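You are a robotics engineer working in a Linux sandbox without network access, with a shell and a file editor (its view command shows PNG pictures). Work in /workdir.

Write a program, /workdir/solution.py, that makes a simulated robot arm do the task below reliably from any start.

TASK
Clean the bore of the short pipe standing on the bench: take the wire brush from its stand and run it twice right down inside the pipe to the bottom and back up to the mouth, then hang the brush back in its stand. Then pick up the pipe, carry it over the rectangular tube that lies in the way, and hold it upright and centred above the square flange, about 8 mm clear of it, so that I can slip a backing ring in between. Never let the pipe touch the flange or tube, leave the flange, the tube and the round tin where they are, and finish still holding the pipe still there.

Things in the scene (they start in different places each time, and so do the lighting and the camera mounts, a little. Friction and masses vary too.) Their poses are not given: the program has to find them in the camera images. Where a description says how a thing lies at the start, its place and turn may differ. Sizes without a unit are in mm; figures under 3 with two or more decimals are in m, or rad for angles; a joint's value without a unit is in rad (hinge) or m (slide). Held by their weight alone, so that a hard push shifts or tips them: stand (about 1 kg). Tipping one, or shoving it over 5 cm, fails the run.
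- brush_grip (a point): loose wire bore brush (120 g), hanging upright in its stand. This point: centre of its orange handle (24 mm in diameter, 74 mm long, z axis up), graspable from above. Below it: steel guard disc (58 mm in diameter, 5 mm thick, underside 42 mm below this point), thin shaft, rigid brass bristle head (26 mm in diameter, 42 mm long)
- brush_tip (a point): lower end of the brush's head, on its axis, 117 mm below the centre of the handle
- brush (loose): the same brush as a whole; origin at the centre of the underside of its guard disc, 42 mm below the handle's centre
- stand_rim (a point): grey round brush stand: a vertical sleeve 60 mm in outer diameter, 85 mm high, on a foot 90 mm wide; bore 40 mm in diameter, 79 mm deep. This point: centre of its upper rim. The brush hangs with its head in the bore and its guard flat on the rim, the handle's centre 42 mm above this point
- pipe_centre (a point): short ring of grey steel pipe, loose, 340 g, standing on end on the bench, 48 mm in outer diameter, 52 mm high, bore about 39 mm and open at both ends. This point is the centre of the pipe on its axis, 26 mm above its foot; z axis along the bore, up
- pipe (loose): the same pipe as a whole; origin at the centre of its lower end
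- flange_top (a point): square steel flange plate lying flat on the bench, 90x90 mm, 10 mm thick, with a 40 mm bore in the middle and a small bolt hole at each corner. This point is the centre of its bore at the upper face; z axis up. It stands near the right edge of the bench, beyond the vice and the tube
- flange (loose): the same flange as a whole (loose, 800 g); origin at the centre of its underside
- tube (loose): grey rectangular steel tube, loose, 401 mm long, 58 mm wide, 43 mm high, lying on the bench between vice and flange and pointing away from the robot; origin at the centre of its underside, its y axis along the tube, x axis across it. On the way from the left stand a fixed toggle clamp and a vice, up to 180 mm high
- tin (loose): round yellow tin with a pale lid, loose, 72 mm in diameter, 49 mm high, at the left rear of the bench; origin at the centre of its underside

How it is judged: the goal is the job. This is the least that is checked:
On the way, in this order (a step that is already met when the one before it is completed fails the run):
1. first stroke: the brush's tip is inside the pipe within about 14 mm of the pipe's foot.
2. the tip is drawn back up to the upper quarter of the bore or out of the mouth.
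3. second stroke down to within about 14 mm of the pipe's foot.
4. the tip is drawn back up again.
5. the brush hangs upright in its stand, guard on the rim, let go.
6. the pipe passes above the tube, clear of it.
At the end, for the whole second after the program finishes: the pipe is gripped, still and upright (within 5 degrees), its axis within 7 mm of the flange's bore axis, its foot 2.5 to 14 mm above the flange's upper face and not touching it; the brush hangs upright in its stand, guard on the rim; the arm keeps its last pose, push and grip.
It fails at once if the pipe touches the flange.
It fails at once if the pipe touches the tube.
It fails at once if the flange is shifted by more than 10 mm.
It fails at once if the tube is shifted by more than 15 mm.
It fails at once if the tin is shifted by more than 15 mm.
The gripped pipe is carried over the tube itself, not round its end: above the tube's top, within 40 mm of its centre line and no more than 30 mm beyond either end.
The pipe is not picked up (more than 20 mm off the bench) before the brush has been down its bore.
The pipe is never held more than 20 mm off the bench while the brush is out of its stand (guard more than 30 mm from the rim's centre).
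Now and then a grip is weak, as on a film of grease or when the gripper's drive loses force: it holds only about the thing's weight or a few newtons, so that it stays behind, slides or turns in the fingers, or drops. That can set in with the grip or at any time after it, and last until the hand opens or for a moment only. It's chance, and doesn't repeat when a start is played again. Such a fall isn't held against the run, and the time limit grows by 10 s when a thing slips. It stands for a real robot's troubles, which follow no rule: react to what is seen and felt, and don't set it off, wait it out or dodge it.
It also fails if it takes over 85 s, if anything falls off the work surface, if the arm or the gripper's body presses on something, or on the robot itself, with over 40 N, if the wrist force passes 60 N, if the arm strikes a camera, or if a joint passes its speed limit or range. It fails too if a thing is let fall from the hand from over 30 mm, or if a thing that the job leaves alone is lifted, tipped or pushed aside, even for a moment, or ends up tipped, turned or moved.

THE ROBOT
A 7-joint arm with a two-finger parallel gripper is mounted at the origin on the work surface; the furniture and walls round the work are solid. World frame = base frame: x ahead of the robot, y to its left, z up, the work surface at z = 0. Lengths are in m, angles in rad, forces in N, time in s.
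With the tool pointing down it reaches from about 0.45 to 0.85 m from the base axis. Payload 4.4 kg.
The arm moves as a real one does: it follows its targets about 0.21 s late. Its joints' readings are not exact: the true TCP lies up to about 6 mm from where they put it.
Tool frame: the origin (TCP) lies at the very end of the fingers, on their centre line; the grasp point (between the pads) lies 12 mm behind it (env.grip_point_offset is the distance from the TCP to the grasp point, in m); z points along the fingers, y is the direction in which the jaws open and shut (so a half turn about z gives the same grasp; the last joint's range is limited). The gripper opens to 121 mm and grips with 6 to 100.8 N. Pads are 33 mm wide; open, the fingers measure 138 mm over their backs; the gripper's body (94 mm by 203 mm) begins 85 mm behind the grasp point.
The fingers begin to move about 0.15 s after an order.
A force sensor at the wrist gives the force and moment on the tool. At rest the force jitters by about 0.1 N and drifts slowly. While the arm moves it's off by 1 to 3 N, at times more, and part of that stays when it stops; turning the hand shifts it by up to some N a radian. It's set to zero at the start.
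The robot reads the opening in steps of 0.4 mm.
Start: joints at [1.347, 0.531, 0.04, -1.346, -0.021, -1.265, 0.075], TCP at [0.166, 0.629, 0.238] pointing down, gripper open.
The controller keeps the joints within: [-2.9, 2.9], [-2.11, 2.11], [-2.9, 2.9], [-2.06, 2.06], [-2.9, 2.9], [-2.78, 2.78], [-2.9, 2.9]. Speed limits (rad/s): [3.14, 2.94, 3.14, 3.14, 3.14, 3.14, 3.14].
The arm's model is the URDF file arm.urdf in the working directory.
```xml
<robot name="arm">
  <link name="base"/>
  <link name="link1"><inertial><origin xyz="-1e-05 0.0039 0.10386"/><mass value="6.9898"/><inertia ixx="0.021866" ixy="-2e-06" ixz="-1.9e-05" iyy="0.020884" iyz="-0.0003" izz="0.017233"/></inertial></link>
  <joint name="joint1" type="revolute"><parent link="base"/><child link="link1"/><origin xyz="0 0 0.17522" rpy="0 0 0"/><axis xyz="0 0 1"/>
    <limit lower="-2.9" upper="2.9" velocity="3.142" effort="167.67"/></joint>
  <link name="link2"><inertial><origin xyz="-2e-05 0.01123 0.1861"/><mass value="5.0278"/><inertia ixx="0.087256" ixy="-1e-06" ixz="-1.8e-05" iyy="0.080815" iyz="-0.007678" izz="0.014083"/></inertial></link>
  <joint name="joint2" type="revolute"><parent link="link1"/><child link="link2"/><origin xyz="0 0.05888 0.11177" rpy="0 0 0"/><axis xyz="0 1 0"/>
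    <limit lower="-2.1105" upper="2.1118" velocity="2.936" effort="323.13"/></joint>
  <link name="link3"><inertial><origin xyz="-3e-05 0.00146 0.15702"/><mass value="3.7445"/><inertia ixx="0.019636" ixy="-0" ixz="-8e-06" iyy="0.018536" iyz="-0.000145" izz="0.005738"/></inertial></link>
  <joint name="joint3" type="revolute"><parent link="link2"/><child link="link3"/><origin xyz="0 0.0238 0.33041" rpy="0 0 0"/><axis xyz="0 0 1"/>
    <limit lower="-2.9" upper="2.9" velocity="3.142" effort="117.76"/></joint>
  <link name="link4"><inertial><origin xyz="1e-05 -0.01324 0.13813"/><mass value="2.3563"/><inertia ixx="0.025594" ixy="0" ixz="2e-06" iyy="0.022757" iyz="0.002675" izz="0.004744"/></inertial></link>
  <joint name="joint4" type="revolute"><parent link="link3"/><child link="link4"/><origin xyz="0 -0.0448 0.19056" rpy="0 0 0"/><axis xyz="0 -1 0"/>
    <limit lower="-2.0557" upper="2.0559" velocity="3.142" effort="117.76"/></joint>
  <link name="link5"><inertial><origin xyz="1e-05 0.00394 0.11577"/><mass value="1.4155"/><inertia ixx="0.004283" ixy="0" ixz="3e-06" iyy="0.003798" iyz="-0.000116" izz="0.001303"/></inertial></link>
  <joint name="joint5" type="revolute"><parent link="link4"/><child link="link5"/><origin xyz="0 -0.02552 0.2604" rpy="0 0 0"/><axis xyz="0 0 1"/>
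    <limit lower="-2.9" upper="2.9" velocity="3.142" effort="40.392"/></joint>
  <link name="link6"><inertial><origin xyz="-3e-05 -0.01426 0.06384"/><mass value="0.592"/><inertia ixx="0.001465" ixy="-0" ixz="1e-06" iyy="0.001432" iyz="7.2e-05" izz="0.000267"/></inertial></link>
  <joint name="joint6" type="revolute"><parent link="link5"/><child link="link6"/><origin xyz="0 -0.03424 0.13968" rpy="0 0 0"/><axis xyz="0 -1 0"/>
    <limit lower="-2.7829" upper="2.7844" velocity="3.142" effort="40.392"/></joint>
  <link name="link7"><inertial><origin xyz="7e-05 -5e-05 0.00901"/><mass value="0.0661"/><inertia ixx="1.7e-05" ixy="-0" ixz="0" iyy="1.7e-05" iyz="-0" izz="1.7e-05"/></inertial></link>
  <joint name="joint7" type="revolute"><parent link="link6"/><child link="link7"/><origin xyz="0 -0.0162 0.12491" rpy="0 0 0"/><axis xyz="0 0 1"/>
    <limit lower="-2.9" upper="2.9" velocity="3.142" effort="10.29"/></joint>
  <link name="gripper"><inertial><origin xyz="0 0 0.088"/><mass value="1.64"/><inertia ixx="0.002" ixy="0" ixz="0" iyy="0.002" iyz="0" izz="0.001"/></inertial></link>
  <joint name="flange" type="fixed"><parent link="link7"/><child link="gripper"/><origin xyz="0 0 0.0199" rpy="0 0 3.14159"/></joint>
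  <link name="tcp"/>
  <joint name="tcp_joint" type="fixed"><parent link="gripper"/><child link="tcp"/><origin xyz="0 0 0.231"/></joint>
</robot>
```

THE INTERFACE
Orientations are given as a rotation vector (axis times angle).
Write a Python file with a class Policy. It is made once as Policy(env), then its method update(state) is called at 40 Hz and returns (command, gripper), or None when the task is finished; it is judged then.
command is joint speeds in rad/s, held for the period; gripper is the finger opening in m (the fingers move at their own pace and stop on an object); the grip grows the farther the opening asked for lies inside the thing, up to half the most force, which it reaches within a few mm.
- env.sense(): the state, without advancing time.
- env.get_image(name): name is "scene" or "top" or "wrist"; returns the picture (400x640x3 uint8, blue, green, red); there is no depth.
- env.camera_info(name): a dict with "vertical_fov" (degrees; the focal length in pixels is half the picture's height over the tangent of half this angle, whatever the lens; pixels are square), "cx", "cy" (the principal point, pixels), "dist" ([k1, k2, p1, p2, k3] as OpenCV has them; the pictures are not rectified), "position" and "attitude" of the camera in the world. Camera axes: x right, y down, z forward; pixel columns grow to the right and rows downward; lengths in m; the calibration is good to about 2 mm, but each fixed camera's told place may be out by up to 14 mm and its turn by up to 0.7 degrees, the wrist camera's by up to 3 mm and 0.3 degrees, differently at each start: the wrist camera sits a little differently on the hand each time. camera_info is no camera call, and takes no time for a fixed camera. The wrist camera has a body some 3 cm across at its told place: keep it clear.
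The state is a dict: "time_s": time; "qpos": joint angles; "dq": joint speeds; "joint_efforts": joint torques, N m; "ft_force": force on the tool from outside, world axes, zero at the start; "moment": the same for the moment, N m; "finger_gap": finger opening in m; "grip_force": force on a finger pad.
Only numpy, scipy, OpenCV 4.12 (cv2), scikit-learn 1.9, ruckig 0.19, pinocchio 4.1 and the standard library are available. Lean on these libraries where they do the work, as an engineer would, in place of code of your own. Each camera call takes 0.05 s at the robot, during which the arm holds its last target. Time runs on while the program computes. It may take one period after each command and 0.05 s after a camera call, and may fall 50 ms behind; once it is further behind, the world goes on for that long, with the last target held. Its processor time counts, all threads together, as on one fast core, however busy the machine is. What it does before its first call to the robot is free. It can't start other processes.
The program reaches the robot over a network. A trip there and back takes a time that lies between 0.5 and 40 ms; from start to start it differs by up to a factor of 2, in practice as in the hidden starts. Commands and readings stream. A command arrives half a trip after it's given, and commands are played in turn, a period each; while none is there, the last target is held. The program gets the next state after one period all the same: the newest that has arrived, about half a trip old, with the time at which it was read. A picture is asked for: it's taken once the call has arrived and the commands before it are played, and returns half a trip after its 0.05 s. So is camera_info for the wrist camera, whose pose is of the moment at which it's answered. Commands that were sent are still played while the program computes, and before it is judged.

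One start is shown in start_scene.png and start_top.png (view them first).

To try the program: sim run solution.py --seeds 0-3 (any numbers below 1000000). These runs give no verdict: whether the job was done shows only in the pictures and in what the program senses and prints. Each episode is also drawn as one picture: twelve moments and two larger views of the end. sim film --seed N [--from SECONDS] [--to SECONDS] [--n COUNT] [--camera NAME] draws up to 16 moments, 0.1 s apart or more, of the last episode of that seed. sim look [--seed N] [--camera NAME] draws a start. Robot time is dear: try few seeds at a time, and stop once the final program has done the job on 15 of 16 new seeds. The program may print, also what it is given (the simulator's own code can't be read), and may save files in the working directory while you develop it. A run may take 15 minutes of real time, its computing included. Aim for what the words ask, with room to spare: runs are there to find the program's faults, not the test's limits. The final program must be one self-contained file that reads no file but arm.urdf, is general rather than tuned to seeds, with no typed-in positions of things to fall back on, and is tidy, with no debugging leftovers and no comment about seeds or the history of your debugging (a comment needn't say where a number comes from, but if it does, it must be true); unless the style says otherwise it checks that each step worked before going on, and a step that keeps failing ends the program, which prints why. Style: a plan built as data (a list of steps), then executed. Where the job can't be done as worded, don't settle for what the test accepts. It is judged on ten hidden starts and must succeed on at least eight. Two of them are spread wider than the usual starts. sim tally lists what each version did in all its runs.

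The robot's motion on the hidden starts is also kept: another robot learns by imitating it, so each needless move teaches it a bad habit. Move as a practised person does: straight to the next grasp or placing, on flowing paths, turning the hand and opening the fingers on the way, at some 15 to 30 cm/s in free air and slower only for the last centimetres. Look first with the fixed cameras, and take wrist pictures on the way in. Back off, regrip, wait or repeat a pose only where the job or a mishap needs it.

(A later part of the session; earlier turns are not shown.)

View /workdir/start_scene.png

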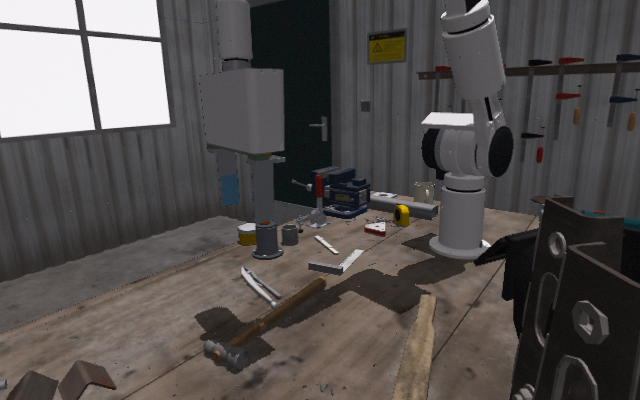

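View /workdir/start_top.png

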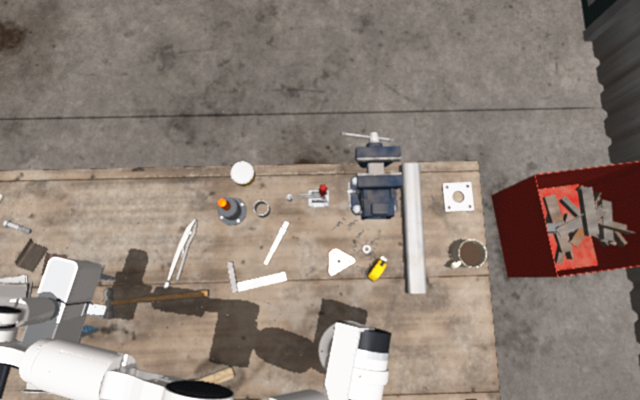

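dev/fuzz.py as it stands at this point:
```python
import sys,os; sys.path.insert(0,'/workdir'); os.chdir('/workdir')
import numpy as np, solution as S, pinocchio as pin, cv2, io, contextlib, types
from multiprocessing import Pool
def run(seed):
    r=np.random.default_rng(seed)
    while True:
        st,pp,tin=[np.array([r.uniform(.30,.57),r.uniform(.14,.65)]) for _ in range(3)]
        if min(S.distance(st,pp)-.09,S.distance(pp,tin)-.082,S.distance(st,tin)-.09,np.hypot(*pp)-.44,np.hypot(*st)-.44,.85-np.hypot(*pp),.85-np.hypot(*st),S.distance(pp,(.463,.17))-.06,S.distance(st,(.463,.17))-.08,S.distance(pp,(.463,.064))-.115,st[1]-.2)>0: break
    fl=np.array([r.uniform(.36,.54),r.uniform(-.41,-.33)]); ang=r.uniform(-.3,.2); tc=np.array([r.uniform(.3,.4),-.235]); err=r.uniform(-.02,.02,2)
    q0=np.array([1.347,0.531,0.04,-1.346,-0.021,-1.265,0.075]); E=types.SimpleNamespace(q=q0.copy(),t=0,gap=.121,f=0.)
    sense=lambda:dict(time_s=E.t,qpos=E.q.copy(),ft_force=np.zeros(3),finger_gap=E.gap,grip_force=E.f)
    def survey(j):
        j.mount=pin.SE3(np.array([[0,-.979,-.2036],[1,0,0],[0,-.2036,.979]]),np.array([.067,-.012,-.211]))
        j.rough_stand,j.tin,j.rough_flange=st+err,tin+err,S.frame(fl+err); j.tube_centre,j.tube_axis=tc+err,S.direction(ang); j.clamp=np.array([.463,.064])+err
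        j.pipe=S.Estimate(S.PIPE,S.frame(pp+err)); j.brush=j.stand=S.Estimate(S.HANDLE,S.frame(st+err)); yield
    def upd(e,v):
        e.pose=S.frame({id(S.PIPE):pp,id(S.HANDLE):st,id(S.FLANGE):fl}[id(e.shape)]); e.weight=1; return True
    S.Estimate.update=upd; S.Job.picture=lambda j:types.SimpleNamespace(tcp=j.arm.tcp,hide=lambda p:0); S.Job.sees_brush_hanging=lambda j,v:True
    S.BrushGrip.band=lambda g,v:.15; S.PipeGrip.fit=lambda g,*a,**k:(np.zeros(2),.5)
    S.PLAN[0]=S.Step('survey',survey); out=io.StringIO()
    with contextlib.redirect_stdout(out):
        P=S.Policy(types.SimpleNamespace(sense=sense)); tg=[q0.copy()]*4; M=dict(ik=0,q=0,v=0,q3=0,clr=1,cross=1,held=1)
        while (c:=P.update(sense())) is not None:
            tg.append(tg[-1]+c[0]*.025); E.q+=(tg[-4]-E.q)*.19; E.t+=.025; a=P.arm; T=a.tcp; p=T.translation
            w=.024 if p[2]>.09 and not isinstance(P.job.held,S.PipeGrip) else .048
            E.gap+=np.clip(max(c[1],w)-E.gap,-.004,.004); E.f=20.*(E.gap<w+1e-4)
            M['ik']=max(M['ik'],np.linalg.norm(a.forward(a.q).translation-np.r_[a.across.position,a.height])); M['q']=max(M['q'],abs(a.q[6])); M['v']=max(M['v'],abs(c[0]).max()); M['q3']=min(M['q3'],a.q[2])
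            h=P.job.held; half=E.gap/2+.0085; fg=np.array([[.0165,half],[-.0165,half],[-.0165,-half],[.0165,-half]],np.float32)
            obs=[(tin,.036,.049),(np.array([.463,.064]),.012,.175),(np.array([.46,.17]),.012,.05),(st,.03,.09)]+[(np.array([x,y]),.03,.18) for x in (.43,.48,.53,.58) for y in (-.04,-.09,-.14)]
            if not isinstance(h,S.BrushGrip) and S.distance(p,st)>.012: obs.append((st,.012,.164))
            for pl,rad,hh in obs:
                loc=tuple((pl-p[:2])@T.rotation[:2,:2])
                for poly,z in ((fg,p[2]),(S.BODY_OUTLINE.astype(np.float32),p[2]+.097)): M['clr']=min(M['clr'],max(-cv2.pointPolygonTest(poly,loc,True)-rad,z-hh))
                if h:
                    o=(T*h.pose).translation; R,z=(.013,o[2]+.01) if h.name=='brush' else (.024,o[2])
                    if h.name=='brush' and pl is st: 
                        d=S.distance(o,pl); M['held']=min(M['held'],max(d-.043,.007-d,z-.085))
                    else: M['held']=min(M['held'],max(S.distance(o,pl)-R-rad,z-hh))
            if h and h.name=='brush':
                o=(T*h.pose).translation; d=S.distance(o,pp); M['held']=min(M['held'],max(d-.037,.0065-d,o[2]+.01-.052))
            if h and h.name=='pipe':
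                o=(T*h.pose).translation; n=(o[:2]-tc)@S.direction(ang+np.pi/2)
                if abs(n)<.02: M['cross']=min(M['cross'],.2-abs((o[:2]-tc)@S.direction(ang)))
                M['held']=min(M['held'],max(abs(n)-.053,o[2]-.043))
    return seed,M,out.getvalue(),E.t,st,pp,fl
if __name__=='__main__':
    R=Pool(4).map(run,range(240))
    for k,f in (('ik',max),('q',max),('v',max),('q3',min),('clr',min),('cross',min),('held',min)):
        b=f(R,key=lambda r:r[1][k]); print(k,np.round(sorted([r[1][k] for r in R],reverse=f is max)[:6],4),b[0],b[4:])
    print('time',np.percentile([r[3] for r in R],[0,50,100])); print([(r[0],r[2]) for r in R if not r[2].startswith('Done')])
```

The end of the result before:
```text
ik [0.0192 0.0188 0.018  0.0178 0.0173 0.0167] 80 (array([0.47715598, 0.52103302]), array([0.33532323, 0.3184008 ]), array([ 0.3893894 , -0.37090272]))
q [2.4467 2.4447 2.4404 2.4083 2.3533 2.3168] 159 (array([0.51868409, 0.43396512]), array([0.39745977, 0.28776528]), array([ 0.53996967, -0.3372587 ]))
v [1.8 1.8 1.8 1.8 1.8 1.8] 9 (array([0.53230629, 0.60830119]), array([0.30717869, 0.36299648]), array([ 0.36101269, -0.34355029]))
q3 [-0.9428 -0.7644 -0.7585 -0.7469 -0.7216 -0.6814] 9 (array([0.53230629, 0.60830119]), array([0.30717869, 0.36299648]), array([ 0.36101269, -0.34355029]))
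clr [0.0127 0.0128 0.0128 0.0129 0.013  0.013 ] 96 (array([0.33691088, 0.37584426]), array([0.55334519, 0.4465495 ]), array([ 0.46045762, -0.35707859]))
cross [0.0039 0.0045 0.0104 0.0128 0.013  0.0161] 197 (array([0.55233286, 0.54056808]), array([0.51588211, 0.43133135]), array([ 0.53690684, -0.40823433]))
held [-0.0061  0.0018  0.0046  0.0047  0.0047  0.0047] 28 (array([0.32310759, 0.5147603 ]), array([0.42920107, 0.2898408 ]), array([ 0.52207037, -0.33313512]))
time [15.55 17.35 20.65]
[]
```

```bash
cd /workdir; python3 - <<'E'
s=open('dev/fuzz.py').read()
s=s.replace("            h=P.job.held;","            TR.append((round(E.t,2),P.execution.gi_frame.f_locals['step'].name,p.round(3),a.q.round(2),c[0].round(2),round(M['ik'],4),round(M['held'],4)))\n            h=P.job.held;").replace("def run(seed):","TR=[]\ndef run(seed):").split("if __name__")[0]
exec(s)
np.set_printoptions(linewidth=200,suppress=True)
for seed in (80,9):
    TR.clear(); run(seed); i=[k for k,r in enumerate(TR) if abs(r[4]).max()>1.7][0]
    for r in TR[i-6:i+14:2]: print(*r)
TR.clear(); run(28); i=[k for k,r in enumerate(TR) if r[6]<0.003][0]
for r in TR[i-8:i+10:2]: print(*r)
E
```

```text
0.27 grasp the brush [0.167 0.628 0.238] [ 1.38  0.55 -0.06 -1.33  0.03 -1.27 -0.06] [-0.04  0.05 -0.35  0.04  0.19  0.   -1.05] 0.0 1
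0.33 grasp the brush [0.17  0.627 0.238] [ 1.37  0.55 -0.07 -1.33  0.04 -1.27 -0.13] [-0.11  0.05 -0.35  0.03  0.19  0.   -1.29] 0.0 1
0.38 grasp the brush [0.173 0.625 0.238] [ 1.37  0.55 -0.09 -1.33  0.05 -1.27 -0.2 ] [-0.17  0.05 -0.35  0.04  0.2  -0.   -1.53] 0.0 1
0.43 grasp the brush [0.179 0.623 0.238] [ 1.36  0.55 -0.11 -1.32  0.06 -1.27 -0.28] [-0.22  0.06 -0.35  0.05  0.2  -0.01 -1.75] 0.0 1
0.48 grasp the brush [0.186 0.621 0.238] [ 1.34  0.56 -0.13 -1.32  0.07 -1.27 -0.37] [-0.22  0.07 -0.32  0.06  0.18 -0.02 -1.8 ] 0.0007 1
0.53 grasp the brush [0.195 0.617 0.238] [ 1.33  0.56 -0.14 -1.32  0.08 -1.27 -0.46] [-0.24  0.06 -0.26  0.06  0.15 -0.02 -1.8 ] 0.0021 1
0.58 grasp the brush [0.205 0.614 0.238] [ 1.32  0.56 -0.15 -1.31  0.08 -1.27 -0.55] [-0.26  0.06 -0.22  0.07  0.13 -0.02 -1.8 ] 0.0037 1
0.63 grasp the brush [0.216 0.61  0.238] [ 1.31  0.57 -0.16 -1.31  0.09 -1.27 -0.64] [-0.28  0.07 -0.19  0.08  0.11 -0.03 -1.8 ] 0.0053 1
0.68 grasp the brush [0.227 0.605 0.238] [ 1.29  0.57 -0.17 -1.31  0.1  -1.27 -0.73] [-0.3   0.07 -0.17  0.09  0.1  -0.03 -1.8 ] 0.0068 1
0.73 grasp the brush [0.238 0.601 0.238] [ 1.28  0.57 -0.18 -1.3   0.1  -1.27 -0.82] [-0.31  0.08 -0.15  0.1   0.1  -0.04 -1.8 ] 0.0083 1
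0.27 grasp the brush [0.167 0.628 0.238] [ 1.38  0.56 -0.06 -1.31  0.03 -1.27 -0.06] [-0.02  0.14 -0.35  0.2   0.2  -0.07 -1.03] 0.0 1
0.33 grasp the brush [0.17  0.628 0.238] [ 1.38  0.56 -0.07 -1.3   0.04 -1.28 -0.12] [-0.09  0.17 -0.35  0.24  0.2  -0.08 -1.27] 0.0 1
0.38 grasp the brush [0.173 0.628 0.238] [ 1.37  0.57 -0.09 -1.29  0.05 -1.28 -0.19] [-0.15  0.19 -0.35  0.28  0.21 -0.11 -1.5 ] 0.0 1
0.43 grasp the brush [0.179 0.628 0.238] [ 1.36  0.58 -0.11 -1.27  0.06 -1.29 -0.28] [-0.21  0.22 -0.35  0.33  0.22 -0.13 -1.72] 0.0 1
0.48 grasp the brush [0.186 0.628 0.238] [ 1.35  0.6  -0.13 -1.25  0.07 -1.3  -0.37] [-0.22  0.23 -0.33  0.34  0.21 -0.14 -1.8 ] 0.0005 1
0.53 grasp the brush [0.195 0.628 0.238] [ 1.34  0.61 -0.14 -1.24  0.08 -1.3  -0.46] [-0.23  0.22 -0.27  0.34  0.18 -0.14 -1.8 ] 0.0018 1
0.58 grasp the brush [0.205 0.627 0.238] [ 1.32  0.62 -0.15 -1.22  0.09 -1.31 -0.55] [-0.26  0.22 -0.23  0.35  0.16 -0.14 -1.8 ] 0.0032 1
0.63 grasp the brush [0.217 0.627 0.238] [ 1.31  0.63 -0.16 -1.2   0.1  -1.32 -0.64] [-0.27  0.23 -0.2   0.36  0.15 -0.15 -1.8 ] 0.0046 1
0.68 grasp the brush [0.229 0.627 0.238] [ 1.3   0.64 -0.17 -1.18  0.11 -1.33 -0.73] [-0.29  0.23 -0.18  0.38  0.14 -0.16 -1.8 ] 0.0058 1
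0.73 grasp the brush [0.241 0.626 0.238] [ 1.28  0.65 -0.18 -1.16  0.11 -1.33 -0.82] [-0.3   0.24 -0.17  0.4   0.13 -0.17 -1.8 ] 0.007 1
15.95 hold the pipe above the flange [ 0.523 -0.333  0.098] [-0.24  0.78 -0.45 -1.52  0.39 -0.93  0.56] [-0.    0.15 -0.   -0.07  0.12  0.18 -0.09] 0.0 0.005
16.0 hold the pipe above the flange [ 0.523 -0.333  0.088] [-0.24  0.79 -0.45 -1.52  0.4  -0.92  0.55] [-0.    0.09 -0.   -0.04  0.08  0.12 -0.06] 0.0 0.005
16.05 hold the pipe above the flange [ 0.523 -0.333  0.079] [-0.24  0.79 -0.45 -1.53  0.4  -0.91  0.55] [-0.    0.07 -0.   -0.03  0.06  0.08 -0.04] 0.0 0.005
16.1 hold the pipe above the flange [ 0.523 -0.333  0.072] [-0.24  0.8  -0.45 -1.53  0.4  -0.91  0.55] [-0.    0.06 -0.   -0.02  0.05  0.07 -0.04] 0.0 0.005
16.15 hold the pipe above the flange [ 0.522 -0.333  0.066] [-0.25  0.8  -0.45 -1.53  0.41 -0.91  0.55] [-0.    0.07 -0.   -0.03  0.06  0.08 -0.04] 0.0 0.0015
16.2 hold the pipe above the flange [ 0.522 -0.333  0.061] [-0.25  0.8  -0.45 -1.53  0.41 -0.9   0.55] [-0.    0.07 -0.   -0.03  0.06  0.08 -0.05] 0.0 -0.0036
16.25 hold the pipe above the flange [ 0.522 -0.333  0.058] [-0.25  0.81 -0.45 -1.53  0.41 -0.9   0.54] [-0.    0.07 -0.   -0.03  0.06  0.08 -0.05] 0.0 -0.0061
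16.3 hold the pipe above the flange [ 0.522 -0.333  0.054] [-0.25  0.81 -0.45 -1.53  0.42 -0.9   0.54] [-0.    0.06 -0.   -0.02  0.05  0.07 -0.04] 0.0 -0.0061
16.35 hold the pipe above the flange [ 0.522 -0.333  0.051] [-0.25  0.81 -0.45 -1.53  0.42 -0.89  0.54] [-0.    0.03 -0.   -0.01  0.02  0.03 -0.02] 0.0 -0.0061
```

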